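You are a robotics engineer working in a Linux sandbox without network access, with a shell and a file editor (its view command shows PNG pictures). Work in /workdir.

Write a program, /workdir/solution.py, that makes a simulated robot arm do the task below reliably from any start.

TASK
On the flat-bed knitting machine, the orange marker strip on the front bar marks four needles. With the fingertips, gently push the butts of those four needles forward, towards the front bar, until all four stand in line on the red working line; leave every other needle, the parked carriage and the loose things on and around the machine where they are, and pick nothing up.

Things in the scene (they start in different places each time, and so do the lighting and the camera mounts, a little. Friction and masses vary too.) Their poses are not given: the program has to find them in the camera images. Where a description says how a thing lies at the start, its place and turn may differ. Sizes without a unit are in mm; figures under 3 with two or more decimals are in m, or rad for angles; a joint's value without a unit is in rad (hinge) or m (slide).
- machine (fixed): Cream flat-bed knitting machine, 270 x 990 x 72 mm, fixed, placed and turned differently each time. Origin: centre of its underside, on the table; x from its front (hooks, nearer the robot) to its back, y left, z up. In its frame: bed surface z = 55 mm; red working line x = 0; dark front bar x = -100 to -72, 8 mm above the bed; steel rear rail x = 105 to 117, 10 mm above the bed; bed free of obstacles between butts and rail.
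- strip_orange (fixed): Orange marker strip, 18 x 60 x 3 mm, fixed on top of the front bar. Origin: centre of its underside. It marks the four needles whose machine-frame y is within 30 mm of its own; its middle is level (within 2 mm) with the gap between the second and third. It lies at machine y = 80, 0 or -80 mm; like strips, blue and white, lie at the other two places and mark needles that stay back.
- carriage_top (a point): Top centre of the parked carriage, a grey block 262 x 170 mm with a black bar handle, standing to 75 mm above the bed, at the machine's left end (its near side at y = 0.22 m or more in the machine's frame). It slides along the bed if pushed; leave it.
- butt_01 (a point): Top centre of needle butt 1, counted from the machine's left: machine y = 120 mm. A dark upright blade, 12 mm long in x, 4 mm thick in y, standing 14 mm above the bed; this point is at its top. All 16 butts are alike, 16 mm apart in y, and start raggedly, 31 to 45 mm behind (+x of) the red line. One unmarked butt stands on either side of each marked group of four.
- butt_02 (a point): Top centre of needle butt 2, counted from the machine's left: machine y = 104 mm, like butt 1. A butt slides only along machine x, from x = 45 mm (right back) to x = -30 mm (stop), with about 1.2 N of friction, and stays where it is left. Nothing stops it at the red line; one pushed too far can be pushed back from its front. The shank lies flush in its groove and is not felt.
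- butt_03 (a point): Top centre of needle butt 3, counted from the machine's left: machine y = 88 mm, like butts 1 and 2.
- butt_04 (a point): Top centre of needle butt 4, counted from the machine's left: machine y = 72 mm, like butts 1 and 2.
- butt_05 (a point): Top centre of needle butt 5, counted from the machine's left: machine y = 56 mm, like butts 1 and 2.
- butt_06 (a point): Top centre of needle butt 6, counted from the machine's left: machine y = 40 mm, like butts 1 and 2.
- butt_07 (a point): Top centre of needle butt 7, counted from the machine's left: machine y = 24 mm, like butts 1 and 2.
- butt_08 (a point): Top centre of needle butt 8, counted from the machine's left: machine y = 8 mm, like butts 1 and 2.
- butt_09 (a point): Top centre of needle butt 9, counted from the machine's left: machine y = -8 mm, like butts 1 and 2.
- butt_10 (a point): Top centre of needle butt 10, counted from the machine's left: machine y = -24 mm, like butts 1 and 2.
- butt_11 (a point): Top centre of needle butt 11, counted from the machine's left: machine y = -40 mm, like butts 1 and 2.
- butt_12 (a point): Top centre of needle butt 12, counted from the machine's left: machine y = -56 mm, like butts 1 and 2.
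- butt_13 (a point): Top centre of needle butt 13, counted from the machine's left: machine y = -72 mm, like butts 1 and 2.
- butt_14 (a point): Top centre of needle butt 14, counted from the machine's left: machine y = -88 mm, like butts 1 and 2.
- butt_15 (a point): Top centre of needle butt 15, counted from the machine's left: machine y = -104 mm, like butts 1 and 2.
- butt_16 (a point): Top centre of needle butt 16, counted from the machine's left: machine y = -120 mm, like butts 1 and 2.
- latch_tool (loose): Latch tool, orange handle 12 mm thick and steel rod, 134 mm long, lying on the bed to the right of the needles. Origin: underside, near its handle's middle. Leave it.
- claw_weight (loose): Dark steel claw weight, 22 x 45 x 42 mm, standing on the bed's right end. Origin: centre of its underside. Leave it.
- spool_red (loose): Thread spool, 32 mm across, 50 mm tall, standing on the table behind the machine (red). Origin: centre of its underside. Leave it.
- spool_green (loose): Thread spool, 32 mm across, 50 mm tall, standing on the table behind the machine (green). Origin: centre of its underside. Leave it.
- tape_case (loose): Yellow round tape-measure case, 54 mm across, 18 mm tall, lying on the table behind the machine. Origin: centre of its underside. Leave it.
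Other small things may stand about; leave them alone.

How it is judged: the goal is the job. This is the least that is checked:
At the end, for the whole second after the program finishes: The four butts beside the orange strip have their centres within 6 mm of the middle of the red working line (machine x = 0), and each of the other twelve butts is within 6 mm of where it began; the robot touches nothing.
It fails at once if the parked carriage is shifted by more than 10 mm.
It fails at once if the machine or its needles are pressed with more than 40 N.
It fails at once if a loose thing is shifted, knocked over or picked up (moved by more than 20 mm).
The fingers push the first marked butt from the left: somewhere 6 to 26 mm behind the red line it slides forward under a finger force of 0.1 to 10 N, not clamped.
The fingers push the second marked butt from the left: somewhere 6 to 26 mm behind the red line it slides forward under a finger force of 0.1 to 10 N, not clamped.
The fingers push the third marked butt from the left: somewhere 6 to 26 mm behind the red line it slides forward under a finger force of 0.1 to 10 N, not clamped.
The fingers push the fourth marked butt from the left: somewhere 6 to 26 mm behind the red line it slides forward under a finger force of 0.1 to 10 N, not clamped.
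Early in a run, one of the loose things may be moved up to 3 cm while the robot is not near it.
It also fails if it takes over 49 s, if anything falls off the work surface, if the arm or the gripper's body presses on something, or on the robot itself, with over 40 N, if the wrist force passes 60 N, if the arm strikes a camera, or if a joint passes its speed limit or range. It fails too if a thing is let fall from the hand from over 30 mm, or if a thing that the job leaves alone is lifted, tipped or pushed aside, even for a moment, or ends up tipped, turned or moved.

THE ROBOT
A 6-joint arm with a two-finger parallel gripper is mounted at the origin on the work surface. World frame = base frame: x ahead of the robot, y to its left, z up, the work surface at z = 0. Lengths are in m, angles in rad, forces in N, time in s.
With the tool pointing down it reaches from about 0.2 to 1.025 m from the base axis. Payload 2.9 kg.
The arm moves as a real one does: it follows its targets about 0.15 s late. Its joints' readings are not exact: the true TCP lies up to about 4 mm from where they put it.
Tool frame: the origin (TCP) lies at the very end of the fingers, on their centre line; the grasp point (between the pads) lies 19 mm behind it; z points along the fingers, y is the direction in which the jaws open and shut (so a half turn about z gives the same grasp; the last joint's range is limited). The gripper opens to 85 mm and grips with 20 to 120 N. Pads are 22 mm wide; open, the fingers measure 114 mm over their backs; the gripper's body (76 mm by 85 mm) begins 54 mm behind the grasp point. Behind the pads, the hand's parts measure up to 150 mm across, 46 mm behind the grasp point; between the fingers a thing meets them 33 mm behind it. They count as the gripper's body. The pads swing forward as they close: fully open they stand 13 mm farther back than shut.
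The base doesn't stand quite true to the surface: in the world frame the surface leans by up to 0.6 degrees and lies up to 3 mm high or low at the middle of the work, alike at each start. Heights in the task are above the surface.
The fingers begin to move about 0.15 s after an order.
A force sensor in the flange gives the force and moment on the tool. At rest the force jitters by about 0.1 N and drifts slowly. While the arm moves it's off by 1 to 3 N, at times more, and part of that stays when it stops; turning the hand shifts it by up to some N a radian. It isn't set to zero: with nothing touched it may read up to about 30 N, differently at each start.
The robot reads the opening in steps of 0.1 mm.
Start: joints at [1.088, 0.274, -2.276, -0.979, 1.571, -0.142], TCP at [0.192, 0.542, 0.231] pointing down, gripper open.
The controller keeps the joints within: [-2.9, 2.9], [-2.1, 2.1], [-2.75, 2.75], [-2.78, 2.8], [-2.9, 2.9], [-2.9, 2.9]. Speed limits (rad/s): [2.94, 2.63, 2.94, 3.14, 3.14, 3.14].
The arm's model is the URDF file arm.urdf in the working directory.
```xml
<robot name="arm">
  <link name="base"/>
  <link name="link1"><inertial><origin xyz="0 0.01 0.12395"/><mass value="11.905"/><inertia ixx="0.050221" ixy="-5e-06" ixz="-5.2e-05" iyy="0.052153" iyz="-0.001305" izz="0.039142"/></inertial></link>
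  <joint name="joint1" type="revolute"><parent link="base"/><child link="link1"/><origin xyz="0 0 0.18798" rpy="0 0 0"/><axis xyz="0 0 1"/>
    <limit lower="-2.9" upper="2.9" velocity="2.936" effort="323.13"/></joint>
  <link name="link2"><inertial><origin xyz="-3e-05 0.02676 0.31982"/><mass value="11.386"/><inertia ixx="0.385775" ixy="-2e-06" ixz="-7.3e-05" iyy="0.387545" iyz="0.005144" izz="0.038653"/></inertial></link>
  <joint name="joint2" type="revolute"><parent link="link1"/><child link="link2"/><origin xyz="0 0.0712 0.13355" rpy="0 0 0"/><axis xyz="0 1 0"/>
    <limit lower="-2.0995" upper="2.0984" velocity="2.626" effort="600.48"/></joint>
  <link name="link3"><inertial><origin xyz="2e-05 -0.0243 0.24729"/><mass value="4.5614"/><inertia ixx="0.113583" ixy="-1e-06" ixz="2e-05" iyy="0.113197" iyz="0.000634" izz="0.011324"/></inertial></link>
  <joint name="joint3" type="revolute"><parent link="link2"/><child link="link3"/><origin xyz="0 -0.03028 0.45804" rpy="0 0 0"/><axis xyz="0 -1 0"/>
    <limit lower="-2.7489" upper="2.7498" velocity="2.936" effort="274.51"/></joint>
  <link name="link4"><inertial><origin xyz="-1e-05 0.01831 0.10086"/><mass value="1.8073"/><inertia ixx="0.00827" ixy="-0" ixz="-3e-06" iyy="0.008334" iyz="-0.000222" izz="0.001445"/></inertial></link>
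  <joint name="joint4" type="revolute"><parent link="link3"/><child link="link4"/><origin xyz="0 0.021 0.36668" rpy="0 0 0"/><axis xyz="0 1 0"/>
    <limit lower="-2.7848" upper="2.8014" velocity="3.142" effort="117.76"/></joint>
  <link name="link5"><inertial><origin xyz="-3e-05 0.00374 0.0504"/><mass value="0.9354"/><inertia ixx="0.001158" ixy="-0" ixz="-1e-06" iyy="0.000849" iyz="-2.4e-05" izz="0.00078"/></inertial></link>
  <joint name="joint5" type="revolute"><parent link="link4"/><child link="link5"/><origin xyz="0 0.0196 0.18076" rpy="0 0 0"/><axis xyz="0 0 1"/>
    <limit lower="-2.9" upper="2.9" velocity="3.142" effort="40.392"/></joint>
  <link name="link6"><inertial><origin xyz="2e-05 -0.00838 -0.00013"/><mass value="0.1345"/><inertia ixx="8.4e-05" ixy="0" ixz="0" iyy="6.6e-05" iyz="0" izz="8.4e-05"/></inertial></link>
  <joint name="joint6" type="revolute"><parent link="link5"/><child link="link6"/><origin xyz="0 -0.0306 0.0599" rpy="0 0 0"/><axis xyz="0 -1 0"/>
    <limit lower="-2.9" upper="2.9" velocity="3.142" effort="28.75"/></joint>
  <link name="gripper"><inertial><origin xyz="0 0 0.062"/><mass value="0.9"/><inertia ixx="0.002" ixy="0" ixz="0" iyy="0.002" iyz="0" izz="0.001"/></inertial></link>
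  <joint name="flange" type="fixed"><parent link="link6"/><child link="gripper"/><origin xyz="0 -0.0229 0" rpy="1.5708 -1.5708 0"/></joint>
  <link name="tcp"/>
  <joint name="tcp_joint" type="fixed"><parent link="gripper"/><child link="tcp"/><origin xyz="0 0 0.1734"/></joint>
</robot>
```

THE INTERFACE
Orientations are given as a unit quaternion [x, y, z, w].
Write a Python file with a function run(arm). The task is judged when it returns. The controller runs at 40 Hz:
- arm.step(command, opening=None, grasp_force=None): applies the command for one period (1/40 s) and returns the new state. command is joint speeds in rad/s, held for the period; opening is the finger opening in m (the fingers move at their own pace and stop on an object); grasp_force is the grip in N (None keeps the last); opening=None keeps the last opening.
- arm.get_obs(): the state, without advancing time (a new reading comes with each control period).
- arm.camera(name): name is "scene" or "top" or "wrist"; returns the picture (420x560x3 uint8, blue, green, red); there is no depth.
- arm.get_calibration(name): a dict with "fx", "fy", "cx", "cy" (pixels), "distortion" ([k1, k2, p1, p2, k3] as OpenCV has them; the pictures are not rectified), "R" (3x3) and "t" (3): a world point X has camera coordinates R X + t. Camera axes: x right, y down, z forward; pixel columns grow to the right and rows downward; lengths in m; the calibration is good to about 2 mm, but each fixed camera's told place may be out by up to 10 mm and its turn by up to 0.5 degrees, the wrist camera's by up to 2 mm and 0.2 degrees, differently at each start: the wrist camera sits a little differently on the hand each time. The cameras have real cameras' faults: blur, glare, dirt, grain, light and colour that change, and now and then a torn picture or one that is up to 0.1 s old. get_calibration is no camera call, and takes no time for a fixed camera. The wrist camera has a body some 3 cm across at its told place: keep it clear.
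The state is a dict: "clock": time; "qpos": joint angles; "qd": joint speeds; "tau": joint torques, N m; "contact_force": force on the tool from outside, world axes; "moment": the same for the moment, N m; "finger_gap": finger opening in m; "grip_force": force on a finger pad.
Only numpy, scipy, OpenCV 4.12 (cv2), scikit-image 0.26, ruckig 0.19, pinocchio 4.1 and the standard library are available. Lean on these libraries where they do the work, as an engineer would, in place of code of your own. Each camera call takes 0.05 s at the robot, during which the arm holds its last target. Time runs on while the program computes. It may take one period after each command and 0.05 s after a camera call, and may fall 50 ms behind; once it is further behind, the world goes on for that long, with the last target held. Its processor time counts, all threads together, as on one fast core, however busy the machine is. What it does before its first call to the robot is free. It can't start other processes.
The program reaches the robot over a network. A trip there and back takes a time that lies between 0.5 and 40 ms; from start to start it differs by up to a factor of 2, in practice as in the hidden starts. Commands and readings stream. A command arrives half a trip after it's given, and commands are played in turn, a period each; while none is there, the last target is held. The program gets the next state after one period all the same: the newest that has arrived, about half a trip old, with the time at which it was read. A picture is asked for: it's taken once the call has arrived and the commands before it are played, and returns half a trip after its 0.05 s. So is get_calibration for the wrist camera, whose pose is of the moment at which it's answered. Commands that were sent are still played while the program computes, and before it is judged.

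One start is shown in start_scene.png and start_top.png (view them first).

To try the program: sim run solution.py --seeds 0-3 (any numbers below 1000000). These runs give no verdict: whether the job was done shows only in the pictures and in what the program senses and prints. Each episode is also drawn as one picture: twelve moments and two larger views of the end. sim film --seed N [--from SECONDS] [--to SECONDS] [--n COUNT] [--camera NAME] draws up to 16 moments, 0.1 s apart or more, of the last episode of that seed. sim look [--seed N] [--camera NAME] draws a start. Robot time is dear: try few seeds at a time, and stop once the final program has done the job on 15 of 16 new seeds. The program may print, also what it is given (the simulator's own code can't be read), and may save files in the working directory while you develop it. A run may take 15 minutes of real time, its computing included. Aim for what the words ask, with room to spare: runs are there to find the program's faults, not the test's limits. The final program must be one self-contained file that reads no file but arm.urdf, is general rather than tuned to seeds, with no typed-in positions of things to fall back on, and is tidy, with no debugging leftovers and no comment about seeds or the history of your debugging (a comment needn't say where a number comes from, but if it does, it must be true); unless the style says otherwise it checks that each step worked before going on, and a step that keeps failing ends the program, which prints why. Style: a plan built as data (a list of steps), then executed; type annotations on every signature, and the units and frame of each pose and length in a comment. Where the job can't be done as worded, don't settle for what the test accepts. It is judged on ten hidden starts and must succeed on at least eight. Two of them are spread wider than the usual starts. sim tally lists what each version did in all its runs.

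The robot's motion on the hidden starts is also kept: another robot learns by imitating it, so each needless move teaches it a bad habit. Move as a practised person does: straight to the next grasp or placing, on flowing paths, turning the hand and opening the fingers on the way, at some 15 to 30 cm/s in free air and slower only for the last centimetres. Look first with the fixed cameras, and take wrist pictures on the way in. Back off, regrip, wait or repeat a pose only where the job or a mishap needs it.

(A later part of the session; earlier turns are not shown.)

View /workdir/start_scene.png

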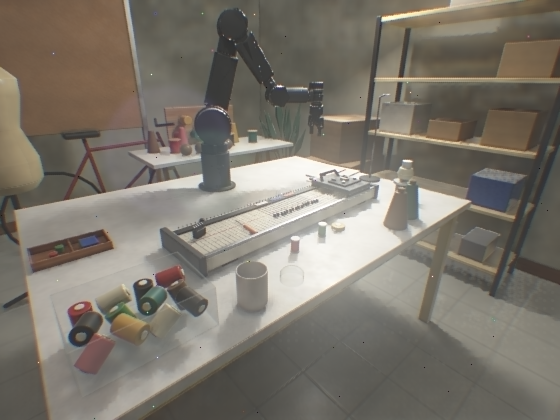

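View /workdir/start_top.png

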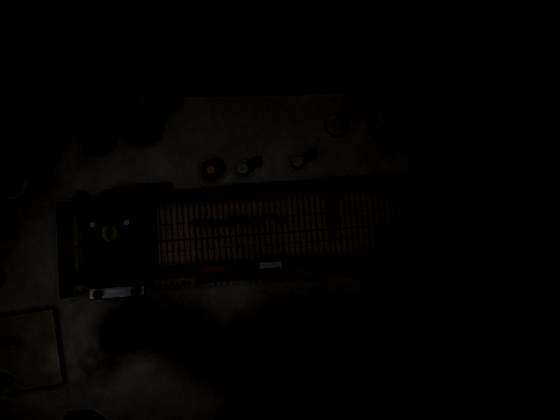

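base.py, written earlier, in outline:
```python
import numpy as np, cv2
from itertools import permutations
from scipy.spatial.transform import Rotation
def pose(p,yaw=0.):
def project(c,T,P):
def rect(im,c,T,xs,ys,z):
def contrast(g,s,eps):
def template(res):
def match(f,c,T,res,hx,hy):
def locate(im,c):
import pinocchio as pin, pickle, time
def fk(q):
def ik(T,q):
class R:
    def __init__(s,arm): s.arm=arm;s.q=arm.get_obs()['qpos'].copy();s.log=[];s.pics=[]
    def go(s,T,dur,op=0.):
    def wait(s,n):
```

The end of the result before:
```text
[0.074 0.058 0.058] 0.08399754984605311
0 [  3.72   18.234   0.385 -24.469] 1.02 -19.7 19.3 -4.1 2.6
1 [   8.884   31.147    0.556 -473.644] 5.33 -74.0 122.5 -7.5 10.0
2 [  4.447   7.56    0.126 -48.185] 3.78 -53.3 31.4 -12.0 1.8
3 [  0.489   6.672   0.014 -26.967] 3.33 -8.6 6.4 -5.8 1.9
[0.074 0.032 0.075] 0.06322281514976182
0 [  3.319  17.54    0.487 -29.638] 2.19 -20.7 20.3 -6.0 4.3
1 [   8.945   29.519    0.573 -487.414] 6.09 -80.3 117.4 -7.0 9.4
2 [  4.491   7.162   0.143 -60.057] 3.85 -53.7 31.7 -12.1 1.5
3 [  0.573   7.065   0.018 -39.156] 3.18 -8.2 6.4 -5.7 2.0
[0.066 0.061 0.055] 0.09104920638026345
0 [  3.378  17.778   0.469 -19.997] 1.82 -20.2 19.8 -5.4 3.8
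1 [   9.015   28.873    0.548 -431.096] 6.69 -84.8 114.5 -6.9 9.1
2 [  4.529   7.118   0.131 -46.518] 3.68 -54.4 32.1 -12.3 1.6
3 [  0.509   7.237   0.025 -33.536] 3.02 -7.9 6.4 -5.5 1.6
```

```bash
cd /workdir; cat > fine.py <<'E'
from scipy.optimize import least_squares
from scipy.ndimage import gaussian_filter1d, uniform_filter1d
def peak(p,xs):
    i=int(np.clip(p.argmax(),1,len(p)-2));d=p[i-1]-2*p[i]+p[i+1]
    return xs[i]+(xs[1]-xs[0])*(np.clip(.5*(p[i-1]-p[i+1])/d,-1,1) if d<0 else 0)
def acquire(im,c,T,y):
    L=np.log(im.astype('f4')+10)
    xs=-.086+np.arange(-.06,.0601,.001);ys=y+np.arange(-.08,.0801,.001)
    r=rect(L[...,2]-L[...,0],c,T,xs,ys,.066);t=np.zeros((29,81),'f4');t[5:-5,10:-10]=1
    _,v,_,(j,i)=cv2.minMaxLoc(cv2.matchTemplate(r,t,cv2.TM_CCOEFF_NORMED))
    return v,T@pose([xs[i+14]+.086,ys[j+40]-y,0])
def refine(im,c,T):
    L=np.log(im.astype('f4')+10);red=L[...,2]-L[...,1];dark=-L.mean(2)
    cw=-np.array(c['R']).T@c['t'];T0=T
    for w in(.007,.003):
        C=np.linalg.solve(T,np.r_[cw,1])[:3];obs=[]
        o=np.arange(-w-.004,w+.00401,.0004)
        def ridge(p): p=gaussian_filter1d(p,2)-gaussian_filter1d(p,6);return peak(p[10:-10],o[10:-10]),p[10:-10].max()
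        for g in .008+.016*np.arange(-14,13):
            if not -.11<g-C[1]<.02: continue
            for x0 in(.066,.08):
                d,s=ridge(rect(dark,c,T,x0+np.linspace(0,.012,13),g+o,.055).mean(0))
                if s>.008:obs.append((x0+.006,g+d,1,g))
            d,s=ridge(rect(red,c,T,o,g+np.linspace(.004,.012,9),.055).mean(1))
            if s>.02:obs.append((d,g+.008,0,0))
        obs=np.array(obs);P=np.c_[obs[:,:2],np.full(len(obs),.055)];ax=obs[:,2].astype(int)
        def mk(p):
            X=pose(p[:3]);X[:3,:3]=pin.exp3(p[3:]);return X
        def res(p):
            X=mk(p);c2=(C-X[:3,3])@X[:3,:3];d=(P-C)@X[:3,:3];H=c2+d*((.055-c2[2])/d[:,2:])
            return np.r_[(H[np.arange(len(H)),ax]-obs[:,3])/.0002,(T@X)[2,:2]/.006]
        r=least_squares(res,np.zeros(6),loss='soft_l1' if w>.005 else 'cauchy',x_scale=.001);T=T@mk(r.x)
    f=r.fun[:-2];return T,(abs(f[ax==0])<3).sum(),(abs(f[ax==1])<3).sum(),len(f),round(np.median(abs(f))*.2,3)
E
cat base.py fine.py > z4.py; cat >> z4.py <<'E'
import glob
for f in sorted(glob.glob('d/e1*')):
    T,y,pics,log=pickle.load(open(f,'rb'))
    v,T=acquire(*pics[0][:2],T,y);print(v,((T@[.03,y,.055,1])[:3]*1e3).round(1))
    for im,c,o,q in pics:
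        t=time.time();T,*s=refine(im,c,T);print(((T@[.03,y,.055,1])[:3]*1e3).round(1),Rotation.from_matrix(T[:3,:3]).as_euler('xyz',True).round(2),*s,round(time.time()-t,3))
E
python3 z4.py
```

```text
0.9303244948387146 [584.1 -16.9  55. ]
[582.6 -17.8  52.7] [ 0.12  0.06 -3.54] 8 16 24 0.029 0.014
[582.9 -17.6  53.3] [ 0.07  0.07 -3.5 ] 8 16 24 0.029 0.013
[583.  -17.6  53.4] [ 0.04  0.1  -3.45] 8 15 23 0.051 0.012
[582.9 -18.6  52.9] [ 0.07  0.06 -3.56] 8 16 24 0.052 0.013
0.9392943978309631 [ 607.7 -105.8   55. ]
[ 606.3 -107.8   52.4] [ 0.03  0.04 -8.92] 8 16 24 0.023 0.013
[ 606.5 -107.    52.8] [-0.02  0.05 -8.83] 8 16 24 0.018 0.013
[ 606.4 -107.9   52.7] [-0.03  0.08 -8.81] 8 15 24 0.027 0.014
[ 606.4 -108.4   52.2] [ 0.07  0.07 -8.92] 8 16 24 0.024 0.014
0.931936502456665 [648.1  43.5  55. ]
[645.1  42.8  50.7] [0.09 0.02 3.62] 8 16 24 0.02 0.016
[645.1  43.9  51.3] [0.   0.05 3.68] 8 16 24 0.032 0.013
[645.1  42.7  51.1] [-0.01 -0.01  3.75] 8 16 24 0.016 0.014
[645.1  42.   50.7] [0.22 0.03 3.58] 8 16 24 0.023 0.014
```

```bash
cd /workdir; cat > solution.py <<'E'
"""Push the four needles at the orange strip forward to the red working line.

The hand points down with its jaws half open along the needles. The flat inner face of the
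rear pad spans two butts, so two strokes do the job; the front finger runs ahead in free air.

Units: m, rad, s, N. Poses are 4x4 matrices. Frames:
  world    the robot's base.
  machine  origin at the centre of its underside, x to its back, y to its left, z up.
  tool     origin at the TCP, z along the fingers, y along the jaws, x to the wrist camera.
"""
from dataclasses import dataclass
from typing import Any, NamedTuple

import cv2
import numpy as np
import pinocchio as pin
from ruckig import InputParameter, Ruckig, Trajectory
from scipy.ndimage import gaussian_filter1d
from scipy.optimize import least_squares

Array = np.ndarray

# The machine: m, machine frame.
BED_Z = 0.055
BAR_Z = 0.063
STRIP_Z = 0.066
BUTT_Z = 0.069
STRIP_X = -0.086
STRIP_YS = (0.08, 0.0, -0.08)
PITCH = 0.016
BUTT_YS = 0.12 - PITCH * np.arange(16)
GROOVE_YS = 0.2 - PITCH * np.arange(26)
BUTT_HALF = 0.006            # half a butt's length in x
BUTT_BACK_X = 0.045          # a butt's centre when right back

# The hand.
OPENING = 0.044              # m between the pads
GRIP = 40.0                  # N
PAD_SETBACK = 0.002          # m along tool z by which the pads end short of the TCP at OPENING
HAND_DOWN = np.array([[0.0, 1.0, 0.0], [1.0, 0.0, 0.0], [0.0, 0.0, -1.0]])  # tool axes, machine frame

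# TCP places: m, machine frame.
LOOK_X, LOOK_Z = 0.022, BED_Z + 0.09
START_X = BUTT_BACK_X + BUTT_HALF + 0.010 - OPENING / 2
END_X = BUTT_HALF - OPENING / 2
PUSH_Z = BED_Z + 0.006 - PAD_SETBACK
HOP_Z = BUTT_Z + 0.014
CLEAR_Z = BED_Z + 0.06

# Motion.
DT = 0.025                   # s, control period
FREE_SPEED, NEAR_SPEED, PUSH_SPEED = 0.29, 0.15, 0.05   # m/s
ACCELERATION, JERK = 0.6, 4.0                           # m/s^2, m/s^3
SETTLE = 0.2                 # s for the arm to catch up with its target
FORCE_LIMIT = 14.0           # N of change in the wrist force that stops a move
BASE_FRICTION = 15.0         # N m, dry friction of joint 1
BASE_GAINS = (3500.0, 18000.0, 450.0)   # joint 1's servo: N m/rad, N m/(rad s), N m s/rad


class StepFailed(Exception):
    """A step did not do what it should; the message says why."""


# ---------------------------------------------------------------- geometry and pictures

def pose(position: Any, turn: Any = (0.0, 0.0, 0.0)) -> Array:
    """Pose from a position (m) and a rotation vector (rad), both in the parent frame."""
    return pin.SE3(pin.exp3(np.array(turn, float)), np.array(position, float)).homogeneous


def span(half: float, step: float) -> Array:
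    """Offsets (m) from -half to half, step apart, including zero."""
    count = round(half / step)
    return step * np.arange(-count, count + 1)


def peak(values: Array, places: Array) -> tuple[float, float]:
    """Place (in the unit of places, interpolated) and height of a profile's maximum."""
    i = int(np.clip(values.argmax(), 1, len(values) - 2))
    bend = values[i - 1] - 2 * values[i] + values[i + 1]
    shift = np.clip(0.5 * (values[i - 1] - values[i + 1]) / bend, -1, 1) if bend < 0 else 0.0
    return float(places[i] + shift * (places[1] - places[0])), float(values[i])


class View:
    """One picture, its calibration and some exposure-independent channels."""

    def __init__(self, picture: Array, calibration: dict[str, Any]) -> None:
        self.focal = np.array([calibration["fx"], calibration["fy"]])      # pixels
        self.centre = np.array([calibration["cx"], calibration["cy"]])     # pixels
        self.distortion = calibration["distortion"]
        self.from_world = pin.SE3(np.array(calibration["R"]), np.array(calibration["t"])).homogeneous
        self.value = picture.max(axis=2).astype(np.float32)
        blue, green, red = cv2.split(cv2.log(picture.astype(np.float32) + 10))
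        self.dark = -(blue + green + red) / 3
        self.red = red - green
        self.orange = red - blue

    def eye(self, frame: Array) -> Array:
        """The camera's position (m) in a frame whose world pose is given."""
        return np.linalg.inv(self.from_world @ frame)[:3, 3]

    def sample(self, channel: Array, frame: Array, xs: Array, ys: Array, z: float) -> Array:
        """The channel on the grid xs (rows) by ys (columns) at height z; m, in the given frame."""
        to_camera = self.from_world @ frame
        u, v, depth = (row[0] * xs[:, None] + row[1] * ys + row[2] * z + row[3] for row in to_camera[:3])
        u, v = u / depth, v / depth
        k1, k2, p1, p2, k3 = self.distortion
        r2 = u * u + v * v
        radial = 1 + r2 * (k1 + r2 * (k2 + r2 * k3))
        columns = (u * radial + 2 * p1 * u * v + p2 * (r2 + 2 * u * u)) * self.focal[0] + self.centre[0]
        rows = (v * radial + 2 * p2 * u * v + p1 * (r2 + 2 * v * v)) * self.focal[1] + self.centre[1]
        return cv2.remap(channel, columns.astype(np.float32), rows.astype(np.float32),
                         cv2.INTER_LINEAR, borderMode=cv2.BORDER_REPLICATE)


# ---------------------------------------------------------------- fixed cameras

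def local_contrast(image: Array, cell: float, noise: float) -> Array:
    """An image with cells of the given size (m), freed of exposure and broad shading."""
    sigma = 0.025 / cell
    mean = cv2.GaussianBlur(image, (0, 0), sigma)
    detail = image - mean
    return detail / np.sqrt(cv2.GaussianBlur(detail ** 2, (0, 0), 1.5 * sigma) + (0.1 * mean) ** 2 + noise ** 2)


def draw_machine(cell: float) -> Array:
    """The machine from above, as a template centred on its origin with cells of cell (m)."""
    parts = [  # x from, x to, y from, y to (m, machine frame), brightness
        (-0.100, -0.072, -0.480, 0.480, 0.10),    # front bar
        (0.105, 0.117, -0.480, 0.480, 0.40),      # rear rail
        (-0.135, 0.135, 0.475, 0.495, 0.25),      # end caps
        (-0.135, 0.135, -0.495, -0.475, 0.25),
        (-0.100, 0.120, 0.260, 0.410, 0.30),      # carriage
        (0.031, 0.045, -0.124, 0.124, 0.40),      # row of butts
        *((STRIP_X - 0.009, STRIP_X + 0.009, y - 0.03, y + 0.03, 0.90) for y in STRIP_YS)]
    xs, ys = span(0.2, 0.001), span(0.56, 0.001)
    image = np.ones((len(xs), len(ys)), np.float32)
    for x0, x1, y0, y1, brightness in parts:
        image[np.ix_((xs >= x0) & (xs <= x1), (ys >= y0) & (ys <= y1))] = brightness
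    stride, rim_x, rim_y = round(cell / 0.001), round(0.064 / cell), round(0.048 / cell)
    image = cv2.GaussianBlur(image, (0, 0), 0.6 * stride)[::stride, ::stride]
    return local_contrast(image, cell, 0.01)[rim_x:-rim_x, rim_y:-rim_y]


TEMPLATES = {cell: draw_machine(cell) for cell in (0.008, 0.004)}   # by cell size, m


def match_machine(view: View, channel: Array, about: Array, cell: float,
                  reach: tuple[float, float], yaws: Array) -> tuple[float, Array]:
    """Score and world pose of the best match within reach (m, x and y) and yaws (rad) of a world pose."""
    template = TEMPLATES[cell]
    half_x, half_y = template.shape[0] // 2, template.shape[1] // 2
    xs, ys = span(reach[0] + half_x * cell, cell), span(reach[1] + half_y * cell, cell)
    best = (-1.0, about)
    for yaw in yaws:
        frame = about @ pose((0, 0, 0), (0, 0, yaw))
        image = local_contrast(view.sample(channel, frame, xs, ys, BAR_Z), cell, 1.0)
        _, score, _, (column, row) = cv2.minMaxLoc(cv2.matchTemplate(image, template, cv2.TM_CCOEFF_NORMED))
        if score > best[0]:
            best = (score, frame @ pose((xs[row + half_x], ys[column + half_y], 0)))
    return best


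def find_machine(view: View) -> tuple[Array, float]:
    """The machine's rough world pose and the orange strip's y (m, machine frame), from a fixed camera."""
    mid_reach = pose((0.6, 0, 0))   # world; the search covers the arm's reach around it
    score, machine = match_machine(view, cv2.GaussianBlur(view.value, (0, 0), 1.2), mid_reach, 0.008,
                                   (0.28, 0.32), np.radians(span(40, 2.5)))
    if score < 0.35:
        raise StepFailed(f"no clear sight of the machine (match {score:.2f})")
    _, machine = match_machine(view, view.value, machine, 0.004, (0.016, 0.04), np.radians(span(2, 0.5)))
    orange = [view.sample(view.orange, machine, STRIP_X + span(0.004, 0.004), y + span(0.02, 0.005),
                          STRIP_Z).mean() for y in STRIP_YS]
    if max(orange) - np.median(orange) < 0.08:
        raise StepFailed("no strip stands out as orange")
    return machine, STRIP_YS[int(np.argmax(orange))]


# ---------------------------------------------------------------- wrist camera

def centre_on_strip(view: View, machine: Array, strip_y: float) -> Array:
    """The machine's world pose, shifted to put the orange strip at strip_y (m, machine frame)."""
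    template = np.pad(np.ones((19, 61), np.float32), ((5, 5), (10, 10)))   # 1 mm cells
    xs, ys = span(0.06, 0.001), span(0.09, 0.001)
    image = view.sample(view.orange, machine, STRIP_X + xs, strip_y + ys, STRIP_Z)
    _, _, _, (column, row) = cv2.minMaxLoc(cv2.matchTemplate(image, template, cv2.TM_CCOEFF))
    patch = image[row:row + template.shape[0], column:column + template.shape[1]]
    if patch[template > 0].mean() - patch[template == 0].mean() < 0.2:
        raise StepFailed("the wrist camera does not see the orange strip")
    return machine @ pose((xs[row + template.shape[0] // 2], ys[column + template.shape[1] // 2], 0))


def bed_marks(view: View, machine: Array, reach: float) -> Array:
    """Points seen on the grooves and the red line, within reach (m) of where they are expected.

    Rows: x, y seen (m, machine frame), the axis across the line, the line's true place on it (m).
    """
    across = span(reach + 0.004, 0.0004)

    def ridge(profile: Array) -> tuple[float, float]:
        return peak((gaussian_filter1d(profile, 2) - gaussian_filter1d(profile, 6))[10:-10], across[10:-10])

    beside = GROOVE_YS - view.eye(machine)[1]
    marks = []
    for y in GROOVE_YS[(beside > -0.11) & (beside < 0.02)]:
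        for x in (0.072, 0.086):   # behind the needles, where the grooves are bare
            offset, strength = ridge(
                view.sample(view.dark, machine, x + span(0.006, 0.001), y + across, BED_Z).mean(axis=0))
            if strength > 0.008:
                marks.append((x, y + offset, 1, y))
        between = y + PITCH / 2
        offset, strength = ridge(
            view.sample(view.red, machine, across, between + span(0.004, 0.001), BED_Z).mean(axis=1))
        if strength > 0.02:
            marks.append((offset, between, 0, 0.0))
    return np.array(marks).reshape(-1, 4)


def mark_errors(change: Array, machine: Array, eye: Array, marks: Array) -> Array:
    """Weighted misses of the marks, then the bed's lean, after a change of its pose (m, rad; machine frame)."""
    turn = pin.exp3(change[3:])
    rays = (np.column_stack([marks[:, :2], np.full(len(marks), BED_Z)]) - eye) @ turn
    origin = (eye - change[:3]) @ turn
    hits = origin + rays * (BED_Z - origin[2]) / rays[:, 2:]
    misses = np.where(marks[:, 2] == 0, hits[:, 0], hits[:, 1]) - marks[:, 3]
    return np.r_[misses / 0.0002, (machine[:3, :3] @ turn)[2, :2] / 0.006]


def fit_bed(view: View, machine: Array) -> Array:
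    """Refine the machine's world pose, known to half a pitch, on the grooves and the red line."""
    for reach, loss in ((0.007, "soft_l1"), (0.003, "cauchy")):
        marks = bed_marks(view, machine, reach)
        fit = least_squares(mark_errors, np.zeros(6), loss=loss, x_scale=0.001, max_nfev=30,
                            args=(machine, view.eye(machine), marks))
        machine = machine @ pose(fit.x[:3], fit.x[3:])
    on_line, on_grooves = np.bincount(marks[np.abs(fit.fun[:-2]) < 2, 2].astype(int), minlength=2)
    if on_line < 3 or on_grooves < 8 or abs(machine[2, 3]) > 0.015:
        raise StepFailed(f"the bed's markings do not fit ({on_line} line and {on_grooves} groove points)")
    return machine

#VISION

# ---------------------------------------------------------------- motion

class Leg(NamedTuple):
    """A straight piece of a path; it starts overlap before the previous one ends, rounding the corner."""
    goal: tuple[float, float, float]   # TCP: m, machine frame
    speed: float                       # m/s
    overlap: float = 0.0               # s


def progress(length: float, speed: float) -> Array:
    """Share of a jerk-limited move of length (m) at speed (m/s) that is done after each period."""
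    length = max(length, 1e-4)
    request, trajectory = InputParameter(1), Trajectory(1)
    request.current_position, request.target_position = [0.0], [length]
    request.max_velocity, request.max_acceleration, request.max_jerk = [speed], [ACCELERATION], [JERK]
    Ruckig(1).calculate(request, trajectory)
    times = np.linspace(0, trajectory.duration, int(np.ceil(trajectory.duration / DT)) + 1)[1:]
    return np.array([trajectory.at_time(t)[0][0] for t in times]) / length


def blend(start: Array, legs: tuple[Leg, ...]) -> Array:
    """TCP positions, one a period, from start along the legs; m, machine frame."""
    path, corner = start[None], start
    for leg in legs:
        way = np.array(leg.goal) - corner
        shares = progress(float(np.linalg.norm(way)), leg.speed)
        shared = min(round(leg.overlap / DT), len(path) - 1, len(shares))
        path = np.vstack([path, np.tile(corner, (len(shares) - shared, 1))])
        path[-len(shares):] += shares[:, None] * way
        corner = corner + way
    return path[1:]


class Robot:
    """Streams TCP paths to the arm."""

    def __init__(self, arm: Any) -> None:
        self.arm = arm
        self.model = pin.buildModelFromUrdf("arm.urdf")
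        self.data = self.model.createData()
        self.tcp = self.model.getFrameId("tcp")
        self.state = arm.get_obs()
        self.joints = np.array(self.state["qpos"])   # rad, on the planned path
        self.lead = 0.0        # rad added to joint 1's target
        self.carried = 0.0     # N m that the lead has put into joint 1's integrator
        self.friction = 0.0    # N m, signed by the way joint 1 last went

    def hand(self, joints: Array) -> Array:
        """The tool's world pose at the joint angles (rad)."""
        pin.framesForwardKinematics(self.model, self.data, joints)
        return self.data.oMf[self.tcp].homogeneous

    def solve(self, target: Array) -> Array:
        """Joint angles (rad) near the present ones for the tool's world pose."""
        joints = self.joints.copy()
        for _ in range(10):
            error = pin.log6(np.linalg.solve(self.hand(joints), target)).vector
            if np.abs(error).max() < 1e-6:
                break
            joints += np.linalg.solve(pin.computeFrameJacobian(self.model, self.data, joints, self.tcp), error)
        in_range = (joints > self.model.lowerPositionLimit + 0.03) & (joints < self.model.upperPositionLimit - 0.03)
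        if not np.all(in_range & (np.abs(joints - self.joints) < 0.7 * self.model.velocityLimit * DT)):
            raise StepFailed("the path leaves the arm's reach")
        return joints

    def send(self, joints: Array) -> None:
        """Go to the joint angles (rad) in one period.

        Joint 1 sticks when it reverses, which would drag the pad sideways off the butts, so its
        target gets the passing lead that makes its servo supply the friction torque at once.
        """
        speeds = (joints - self.joints) / DT
        if abs(speeds[0]) > 0.002:
            self.friction = BASE_FRICTION * np.sign(speeds[0])
        p, i, d = BASE_GAINS
        lead = (self.friction - self.carried + d / DT * self.lead) / (p + i * DT + d / DT)
        speeds[0] += (lead - self.lead) / DT
        self.joints, self.lead, self.carried = joints, lead, self.carried + i * lead * DT
        self.state = self.arm.step(speeds, OPENING, GRIP)

    def follow(self, machine: Array, legs: tuple[Leg, ...], guarded: bool) -> None:
        """Follow the legs over the machine (world pose), squaring the hand to it on the way."""
        start = np.linalg.solve(machine, self.hand(self.joints))   # machine frame
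        path = blend(start[:3, 3], legs)
        travel = np.cumsum(np.linalg.norm(np.diff(path, axis=0, prepend=start[None, :3, 3]), axis=1) + 1e-9)
        turn = pin.log3(HAND_DOWN @ start[:3, :3].T)
        start[:3, 3] = 0
        unloaded = np.array(self.state["contact_force"])
        for point, share in zip(path, travel / travel[-1]):
            self.send(self.solve(machine @ pose(point, share * turn) @ start))
            force = np.linalg.norm(self.state["contact_force"] - unloaded)
            if guarded and force > FORCE_LIMIT:
                raise StepFailed(f"the hand met {force:.0f} N")

    def settle(self) -> None:
        """Let the arm catch up with its target."""
        for _ in range(round(SETTLE / DT)):
            self.send(self.joints)

    def look(self, camera: str) -> View:
        """Take a picture with the named camera."""
        return View(self.arm.camera(camera), self.arm.get_calibration(camera))

#PLAN
def run(arm):
    r=Robot(arm)
    T,y=find_machine(r.look('top'))
    a,b=y+PITCH,y-PITCH
    r.follow(T,(Leg((LOOK_X,a,LOOK_Z),FREE_SPEED),),False);r.settle()
    v=r.look('wrist');T=fit_bed(v,centre_on_strip(v,T,y))
    r.follow(T,(Leg((START_X,a,HOP_Z+.015),NEAR_SPEED),Leg((START_X,a,PUSH_Z),.08,.35),Leg((END_X,a,PUSH_Z),PUSH_SPEED,.125)),True)
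    r.settle();r.look('wrist')
    r.follow(T,(Leg((END_X+.008,a,HOP_Z),NEAR_SPEED),Leg((START_X,b,HOP_Z),NEAR_SPEED,.35),Leg((START_X,b,PUSH_Z),.08,.3),Leg((END_X,b,PUSH_Z),PUSH_SPEED,.125)),True)
    r.settle();r.look('wrist')
    r.follow(T,(Leg((END_X+.02,b,CLEAR_Z),NEAR_SPEED),),True)
    r.settle();r.look('wrist')
E
cat > wrap.py <<'E'

_run=run
def run(arm):
    import pickle,time
    log=[];pics=[]
    class A:
        def step(s,c,*a,**k):
            o=arm.step(c,*a,**k);log.append((np.array(c),o));return o
        def get_obs(s): return arm.get_obs()
        def camera(s,n):
            s.im=arm.camera(n);return s.im
        def get_calibration(s,n):
            c=arm.get_calibration(n);pics.append((n,s.im,c,arm.get_obs(),len(log)));return c
    try:_run(A())
    finally:
        n=f"d/r_{time.time():.3f}.pkl";pickle.dump((pics,log),open(n,'wb'));print(n)
E
cat > go.sh <<'E'
cat solution.py $2 wrap.py > dbg.py; sim run dbg.py --seeds $1 > out.txt; grep -v drawn out.txt
awk -v t=${3:-s} '/^seed [0-9]+:/{s=$2;sub(":","",s)} /d\/r_/{system("mv "$1" d/"t s".pkl")}' out.txt; grep drawn out.txt | head -1
E
cat > show.py <<'E'
import pickle,sys,cv2,numpy as np
rows=[]
for s in sys.argv[1:]:
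    p=[x[1] for x in pickle.load(open(f'd/{s}.pkl','rb'))[0] if x[0]=='wrist'][:4]
    rows.append(np.hstack(p+[p[0]*0]*(4-len(p))))
cv2.imwrite('m.png',np.vstack(rows))
E
sh go.sh 1,11,28; python3 show.py s1 s11 s28
```

View /workdir/m.png

```text
seed 1: ran (11.23 s, 0.06 s of it while the program computed)
  peaks (forces smoothed over 0.04 s; joint_speed as a share of its limit): {'wrist_N': 3.91, 'joint_speed': 0.26}
  printed:
    d/r_1799188013.722.pkl
seed 11: stopped at 1.41 s: the program stopped with an error, or used up its computing time (1.41 s, 0.06 s of it while the program computed)
  peaks (forces smoothed over 0.04 s; joint_speed as a share of its limit): {'wrist_N': 0.75, 'joint_speed': 0.23}
  printed:
    Traceback (most recent call last):
      File "/workdir/dbg.py", line 373, in run
        try:_run(A())
            ~~~~^^^^^
      File "/workdir/dbg.py", line 352, in run
        r.follow(T,(Leg((LOOK_X,a,LOOK_Z),FREE_SPEED),),False);r.settle()
        ~~~~~~~~^^^^^^^^^^^^^^^^^^^^^^^^^^^^^^^^^^^^^^^^^^^^^^
      File "/workdir/dbg.py", line 333, in follow
        self.send(self.solve(machine @ pose(point, share * turn) @ start))
                  ~~~~~~~~~~^^^^^^^^^^^^^^^^^^^^^^^^^^^^^^^^^^^^^^^^^^^^^
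      File "/workdir/dbg.py", line 306, in solve
        raise StepFailed("the path leaves the arm's reach")
    program.StepFailed: the path leaves the arm's reach
    d/r_1799188008.286.pkl
seed 28: ran (11.18 s, 0.05 s of it while the program computed)
  peaks (forces smoothed over 0.04 s; joint_speed as a share of its limit): {'wrist_N': 3.71, 'joint_speed': 0.26}
  printed:
    d/r_1799188013.567.pkl
3 run
seed 1 drawn, picture: /workdir/pics/film_10_1.png
Traceback (most recent call last):
  File "/workdir/show.py", line 5, in <module>
    rows.append(np.hstack(p+[p[0]*0]*(4-len(p))))
                             ~^^^
IndexError: list index out of range
```

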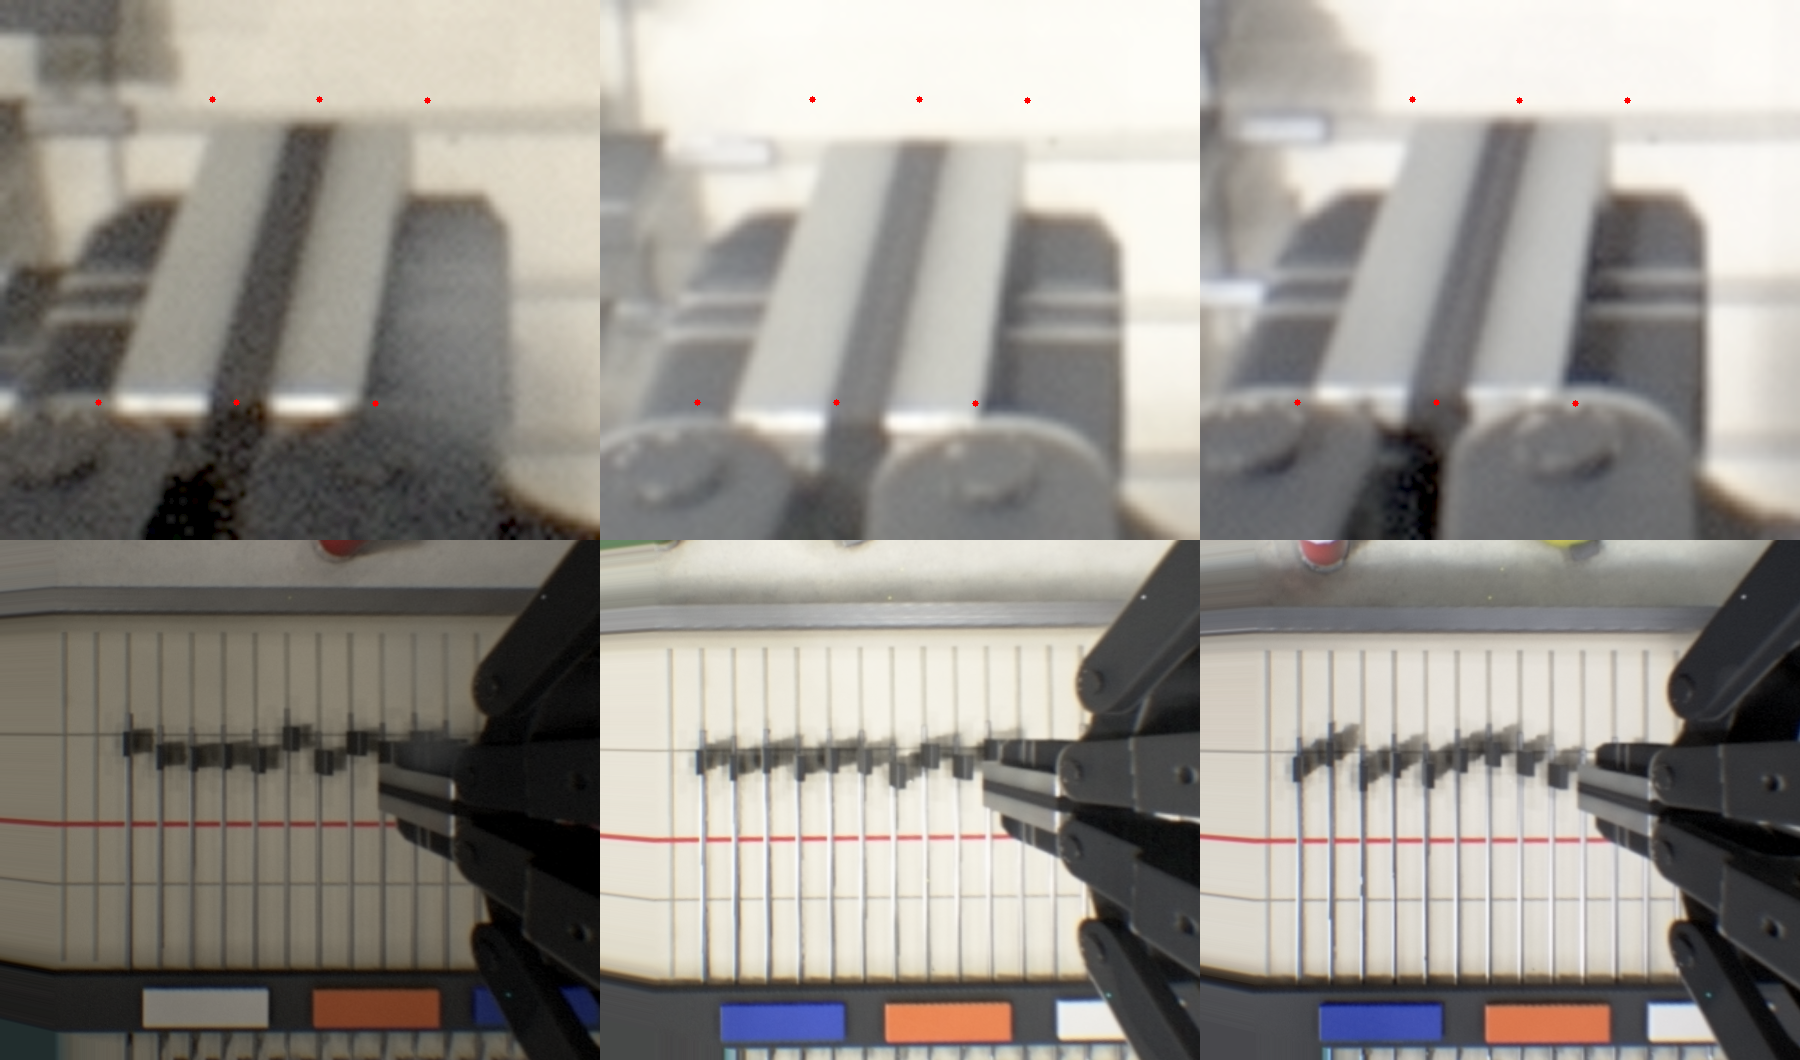

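```bash
cd /workdir; python3 show.py s1 s28; cat > z5.py <<'E'
from base import *
H=np.eye(4);H[:3,:3]=[[0,1,0],[1,0,0],[0,0,-1]]
for z in(.06,.1,.145,.19,.23):
    q=np.array([-0.11991773,0.68481707,-2.34517159,-1.459196,1.57079654,-1.62963121])
    for r in np.arange(.58,.2,-.005):
        q=ik(pose([r,0,z])@H,q)
        if q[2]<-2.72: print(z,round(r,3),q.round(2));break
E
python3 z5.py
cat > trk.py <<'E'
import sys,pickle
from solution import *
np.set_printoptions(suppress=True,linewidth=200,precision=1)
M=pin.buildModelFromUrdf('arm.urdf');D=M.createData();F=M.getFrameId('tcp')
def fk(q):
    pin.framesForwardKinematics(M,D,q);return D.oMf[F].homogeneous.copy()
def load(s):
    pics,log=pickle.load(open(f'd/{s}.pkl','rb'))
    T,y=find_machine(View(*[p for p in pics if p[0]!='wrist'][-1][1:3]))
    W=[p for p in pics if p[0]=='wrist'];v=View(*W[0][1:3]);T=fit_bed(v,centre_on_strip(v,T,y))
    return T,y,W,log
if __name__=='__main__':
  for s in sys.argv[1:]:
    T,y,W,log=load(s);print(T[:3,3]*1e3,y)
    for p in W[1:]:
        try:print(((np.linalg.inv(T)@fit_bed(View(*p[1:3]),T)@[0,y,.055,1])[:3]-[0,y,.055])*1e3)
        except StepFailed as e:print(e)
    f0=W[0][3]['contact_force']
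    for c,o in log[W[0][4]-8::4]:print(round(o['clock'],2),(np.linalg.solve(T,fk(o['qpos']))[:3,3]-[0,y,.055])*1e3,o['contact_force']-f0,o['finger_gap'],o['grip_force'])
E
python3 trk.py s1 s28
```

View /workdir/m.png

```text
0.06 0.435 [-0.19  0.88 -2.73 -2.04  1.57 -1.76]
0.1 0.44 [-0.19  0.66 -2.73 -1.82  1.57 -1.76]
0.145 0.435 [-0.19  0.43 -2.72 -1.58  1.57 -1.76]
0.19 0.415 [-0.2   0.17 -2.73 -1.33  1.57 -1.77]
0.23 0.385 [-0.21 -0.09 -2.73 -1.06  1.57 -1.78]
[521.1  13.6  -3.4] 0.0
[ 1.  -0.2  0.8]
[ 1.1 -0.   0.7]
[0.7 0.6 0.5]
2.9 [12.5 30.2 97. ] [-0.7 -0.2 -0.2] 0.043962 0.0
3.0 [14.6 28.1 95.6] [-0.8 -0.5  0.2] 0.043962 0.0
3.22 [14.9 28.  94.3] [0.1 0.3 0.5] 0.043962 0.0
3.32 [15.3 27.9 94.2] [-0.3  0.3  0.3] 0.043962 0.0
3.42 [15.5 27.9 93.7] [0.1 0.5 0.9] 0.043962 0.0
3.52 [15.7 27.4 90.9] [-0.7  0.7 -0.2] 0.043962 0.0
3.62 [19.5 25.6 85.8] [ 0.3 -0.5 -0.2] 0.043962 0.0
3.72 [24.4 23.2 75.2] [-0.1 -0.1  0.2] 0.043962 0.0
3.82 [29.5 20.4 62. ] [ 1.   0.2 -0.7] 0.043962 0.0
3.92 [34.2 18.  49.6] [-0.5  0.2 -0.8] 0.043962 0.0
4.02 [37.3 16.5 38.8] [-0.3  0.2 -0.3] 0.043962 0.0
4.12 [38.3 15.9 29.3] [ 1.  -0.6  0.4] 0.043962 0.0
4.22 [38.6 15.9 21.6] [-0.2 -1.  -0.3] 0.043962 0.0
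4.32 [38.9 15.8 14.6] [ 0.5 -0.4  0.2] 0.043962 0.0
4.42 [38.9 15.8  7.8] [ 0.2 -1.   0. ] 0.043962 0.0
4.52 [38.6 15.9  3.9] [ 0.5 -0.7 -0.5] 0.043962 0.0
4.62 [40.1 15.6  5.3] [ 0.3 -0.6  0.6] 0.043962 0.0
4.72 [37.1 15.3  6.1] [ 0.8 -0.1  0. ] 0.043962 0.0
4.82 [29.5 15.6  5.3] [ 0.6 -0.  -0.2] 0.043962 0.0
4.92 [23.2 15.8  5.2] [ 1.3 -0.4 -1.9] 0.043962 0.6708917766809464
5.02 [18.6 15.7  5.7] [ 3.5  0.  -1.3] 0.043962 1.337553821504116
5.12 [13.7 15.7  5.5] [3.4 0.6 3.6] 0.043962 1.3637677766382694
5.22 [ 8.4 15.7  5. ] [3.5 0.6 2.9] 0.043962 1.3746970519423485
5.32 [ 3.  15.7  4.6] [ 2.9 -0.2  3.6] 0.043962 1.3663362711668015
5.42 [-2.2 15.8  4.5] [ 3.4 -1.1  2.5] 0.043962 1.3590632937848568
5.52 [-7.3 15.8  4.4] [ 3.4 -0.6  3.3] 0.043962 1.3568872958421707
5.62 [-12.2  15.8   4.2] [ 2.1 -0.3  2.6] 0.043962 1.3402131758630276
5.72 [-15.6  15.9   3.8] [ 2.1 -0.6  2.1] 0.043962 1.2515415251255035
5.82 [-16.   15.9   3.8] [ 1.7 -0.2 -0.9] 0.043962 0.6964187510311604
6.03 [-15.8  15.9   4. ] [-0.3 -0.6  0.6] 0.043962 0.0
6.13 [-15.8  15.9   4. ] [ 0.2 -0.2  0.4] 0.043962 0.0
6.23 [-16.1  15.9   3.8] [ 2.4 -0.   2.9] 0.043962 1.2133907340466976
6.33 [-18.3  16.3   4.7] [ 1.8  0.1 -4.2] 0.043962 1.2239248305559158
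6.43 [-16.6  16.1  12.6] [ 0.6  1.  -0.3] 0.043962 0.0
6.53 [-10.5  14.7  21.3] [-0.1  0.7 -0.1] 0.043962 0.0
6.63 [-1.8  9.9 25.8] [0.4 0.1 0.6] 0.043962 0.0
6.73 [ 8.6  2.8 26.3] [-0.6 -1.4  0.6] 0.043962 0.0
6.83 [19.9 -4.6 26.3] [-0.6  0.6 -1.8] 0.043962 0.0
6.93 [ 31.  -11.1  27.7] [-0.4  0.  -0.3] 0.043962 0.0
7.03 [ 39.1 -15.2  29.2] [ 0.9 -0.7  0.8] 0.043962 0.0
7.13 [ 39.5 -15.9  21.9] [-0.5  0.4  1.7] 0.043962 0.0
7.23 [ 38.1 -15.6  11.6] [ 0.3 -0.8 -0.6] 0.043962 0.0
7.33 [ 36.8 -15.3   3.7] [-0.3 -0.3 -0.1] 0.043962 0.0
7.43 [ 37.5 -15.6   2.6] [-0.1 -0.2 -0.2] 0.043962 0.0
7.53 [ 38.6 -16.8   4.9] [ 0.3 -0.2 -0. ] 0.043962 0.0
7.63 [ 33.1 -16.8   4.8] [ 1.  -0.5 -0. ] 0.043962 0.0
7.73 [ 25.7 -16.2   4.3] [ 1.7 -1.5  1.2] 0.043962 0.6889175623655319
7.83 [ 20.4 -16.2   4.6] [ 2.3  0.3 -2.4] 0.043962 1.3319236412644386
7.93 [ 15.9 -16.2   5.4] [ 3.2 -0.6 -2.3] 0.043962 1.3255499303340912
8.03 [ 11.2 -16.3   6. ] [ 2.8  0.2 -2.2] 0.043962 1.3394613191485405
8.13 [  6.1 -16.3   5.9] [3.6 0.3 3.1] 0.043962 1.3638622127473354
8.23 [  0.8 -16.2   5.2] [2.9 0.7 2.1] 0.043962 1.3716414012014866
8.33 [ -4.5 -16.1   4.7] [ 3.4 -0.9  2.9] 0.043962 1.3655753061175346
8.43 [ -9.7 -16.1   4.5] [ 3.2 -0.2  2.1] 0.043962 1.3570504635572433
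8.53 [-14.2 -16.    4.1] [ 2.2 -0.6  2.6] 0.043962 1.3036063313484192
8.63 [-16.  -15.9   3.8] [2.1 0.2 2.3] 0.043962 1.2070772051811218
8.85 [-15.8 -16.    4.1] [0.1 0.1 0.2] 0.043962 0.0
8.95 [-15.8 -16.    4.1] [ 0.  -0.   0.3] 0.043962 0.0
9.05 [-15.8 -16.    4.1] [-0.1 -0.   0.4] 0.043962 0.0
9.15 [-17.5 -15.6   3.4] [ 3.3 -2.8  1.2] 0.043962 1.279385257512331
9.25 [-18.5 -14.7   8.6] [ 0.3  0.3 -1. ] 0.043962 0.0
9.35 [-14.1 -15.   21.4] [-0.5 -0.8 -0.5] 0.043962 0.0
9.45 [ -7.6 -16.   36.4] [ 0.   0.2 -0.1] 0.043962 0.0
9.55 [ -2.3 -17.   49.2] [0.8 0.6 0.7] 0.043962 0.0
9.65 [  0.6 -17.5  56.4] [ 0.6 -0.8  0.7] 0.043962 0.0
9.75 [  1.9 -17.3  58.2] [-0.   0.   0.9] 0.043962 0.0
[523.6  67.9  -4.2] 0.0
[ 0.7 -0.4  1.1]
[ 0.8 -0.3  1. ]
[0.8 1.  0.7]
2.8 [21.2 24.6 98. ] [ 1.1 -0.6  0.8] 0.043962 0.0
2.9 [23.5 22.3 96.5] [ 0.4 -0.1 -0.1] 0.043962 0.0
3.13 [24.  22.1 95.1] [-0.1 -0.1  0.2] 0.043962 0.0
3.23 [24.3 22.1 95. ] [0.2 0.1 0.2] 0.043962 0.0
3.33 [24.4 22.1 94.6] [0.6 0.4 0.3] 0.043962 0.0
3.43 [24.2 21.8 91.8] [-0.7  0.7  0.6] 0.043962 0.0
3.53 [27.1 20.8 86.7] [ 1.  -0.1  1.1] 0.043962 0.0
3.63 [30.3 19.5 75.5] [0.2 0.  0.7] 0.043962 0.0
3.73 [33.2 18.1 61.6] [ 0.6 -1.2  0.4] 0.043962 0.0
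3.83 [35.9 16.9 48.5] [ 0.1 -0.1 -0.1] 0.043962 0.0
3.93 [37.6 16.2 37.2] [ 0.7 -0.9 -0.3] 0.043962 0.0
4.03 [38.2 16.  27.7] [ 0.2  0.3 -0.5] 0.043962 0.0
4.13 [38.6 16.  20.4] [ 0.3 -0.3  1.1] 0.043962 0.0
4.23 [39.1 15.9 13.5] [-0.9  0.1  0. ] 0.043962 0.0
4.33 [38.9 15.9  7. ] [ 0.3 -1.3  0.3] 0.043962 0.0
4.43 [38.7 16.   3.9] [-0.2 -0.4  0.3] 0.043962 0.0
4.53 [40.2 15.8  5.6] [0.1 0.  0.9] 0.043962 0.0
4.63 [35.9 15.9  5.8] [-0.1 -0.4  1. ] 0.043962 0.0
4.73 [28.1 16.   4.8] [-0.   0.   0.7] 0.043962 0.0
4.83 [22.1 16.   4.7] [1.  0.  0.1] 0.043962 0.0
4.93 [17.5 15.9  5.3] [ 2.6  0.8 -2.5] 0.043962 1.3261714205145836
5.03 [12.9 15.9  5.8] [ 3.4 -0.4 -2.4] 0.043962 1.3412403501570225
5.13 [ 7.8 15.9  5.6] [ 2.7 -0.3  2.8] 0.043962 1.3684504106640816
5.23 [ 2.4 16.   5. ] [4.  1.4 3.9] 0.043962 1.3697229512035847
5.33 [-2.9 16.   4.6] [3.5 0.3 2.9] 0.043962 1.3626366667449474
5.43 [-8.  16.   4.4] [ 2.9 -0.2  3.1] 0.043962 1.3576686568558216
5.53 [-12.9  16.1   4.2] [ 3.5 -0.6  3.2] 0.043962 1.3296893611550331
5.63 [-15.7  16.1   3.8] [ 3.  -0.4  2.4] 0.043962 1.2341218627989292
5.87 [-15.8  16.1   4. ] [ 0.6 -0.4  0.3] 0.043962 0.0
5.97 [-15.7  16.1   4.1] [ 0.4 -0.3  0.3] 0.043962 0.0
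6.07 [-15.7  16.1   4.1] [ 1.  -0.8  0.7] 0.043962 0.0
6.17 [-16.4  16.1   3.7] [ 3.8 -0.3  3.3] 0.043962 1.284856516867876
6.27 [-18.4  16.3   5.5] [ 3.   0.3 -3.3] 0.043962 1.2045270949602127
6.37 [-15.7  16.1  14.2] [ 0.1 -0.1 -1.3] 0.043962 0.0
6.47 [-9.1 14.2 22.5] [-0.6  0.4  0.4] 0.043962 0.0
6.57 [-0.   8.8 26.2] [-0.4  1.   1.5] 0.043962 0.0
6.67 [10.6  1.4 26.4] [0.  0.3 0.6] 0.043962 0.0
6.77 [22.3 -6.1 26.8] [-0.3 -0.2  0.7] 0.043962 0.0
6.87 [ 33.7 -12.3  29.1] [ 0.1 -0.5 -0.4] 0.043962 0.0
6.97 [ 40.  -15.5  28.7] [ 0.9 -1.   1.7] 0.043962 0.0
7.07 [ 39.4 -15.8  20. ] [ 1.6 -0.4  1. ] 0.043962 0.0
7.17 [ 37.7 -15.7   9.7] [0.7 0.6 1.6] 0.043962 0.0
7.27 [ 36.8 -15.7   3. ] [0.6 0.1 0.7] 0.043962 0.0
7.37 [ 38.  -15.8   3.1] [-0.4  0.2  0.7] 0.043962 0.0
7.47 [ 38.2 -16.5   5. ] [ 0.9 -0.1  0.1] 0.043962 0.0
7.57 [ 31.7 -16.5   4.5] [ 0.  -1.   0.8] 0.043962 0.0
7.67 [ 24.6 -16.3   4. ] [ 1.5 -1.2  1.1] 0.043962 0.6885771453380585
7.77 [ 19.4 -16.3   4.2] [ 3.4  0.5 -2.2] 0.043962 1.3323273696005344
7.87 [ 14.9 -16.3   4.9] [ 3.1  1.  -2.1] 0.043962 1.3325517252087593
7.97 [ 10.1 -16.4   5.6] [ 2.6  0.  -1.9] 0.043962 1.33542001247406
8.07 [  5.3 -16.4   6.2] [ 2.2  0.9 -1.8] 0.043962 1.341907773166895
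8.17 [  0.3 -16.4   5.9] [2.4 0.8 2.3] 0.043962 1.3628735393285751
8.27 [ -5.1 -16.4   5.2] [3.2 0.4 3.1] 0.043962 1.3702227920293808
8.37 [-10.4 -16.3   4.6] [2.9 1.  2. ] 0.043962 1.3589059934020042
8.47 [-14.7 -16.2   4. ] [ 3.3 -1.1  2. ] 0.043962 1.2885450571775436
8.57 [-16.  -16.2   3.9] [ 3.  -0.   0.7] 0.043962 1.1898888275027275
8.8 [-15.8 -16.2   4.1] [ 0.8 -0.1 -0.1] 0.043962 0.0
8.9 [-15.8 -16.2   4.1] [ 0.9 -0.3  0.1] 0.043962 0.0
9.0 [-15.8 -16.2   4.1] [ 0.9 -0.3  0.7] 0.043962 0.0
9.1 [-18.  -15.9   3.6] [ 3.7 -0.9 -2.3] 0.043962 1.2766868993639946
9.2 [-18.2 -15.6  10.3] [-0.   0.  -1.1] 0.043962 0.0
9.3 [-13.1 -15.9  23.7] [0.6 0.1 0.3] 0.043962 0.0
9.4 [ -6.6 -16.8  38.7] [-0.2 -0.6  1.1] 0.043962 0.0
9.5 [ -1.6 -17.6  50.7] [ 0.8 -0.2  0.1] 0.043962 0.0
9.6 [  1.  -18.1  56.8] [ 0.6 -0.8 -0.2] 0.043962 0.0
9.7 [  2.  -17.7  58.1] [ 0.2  0.7 -0.6] 0.043962 0.0
```

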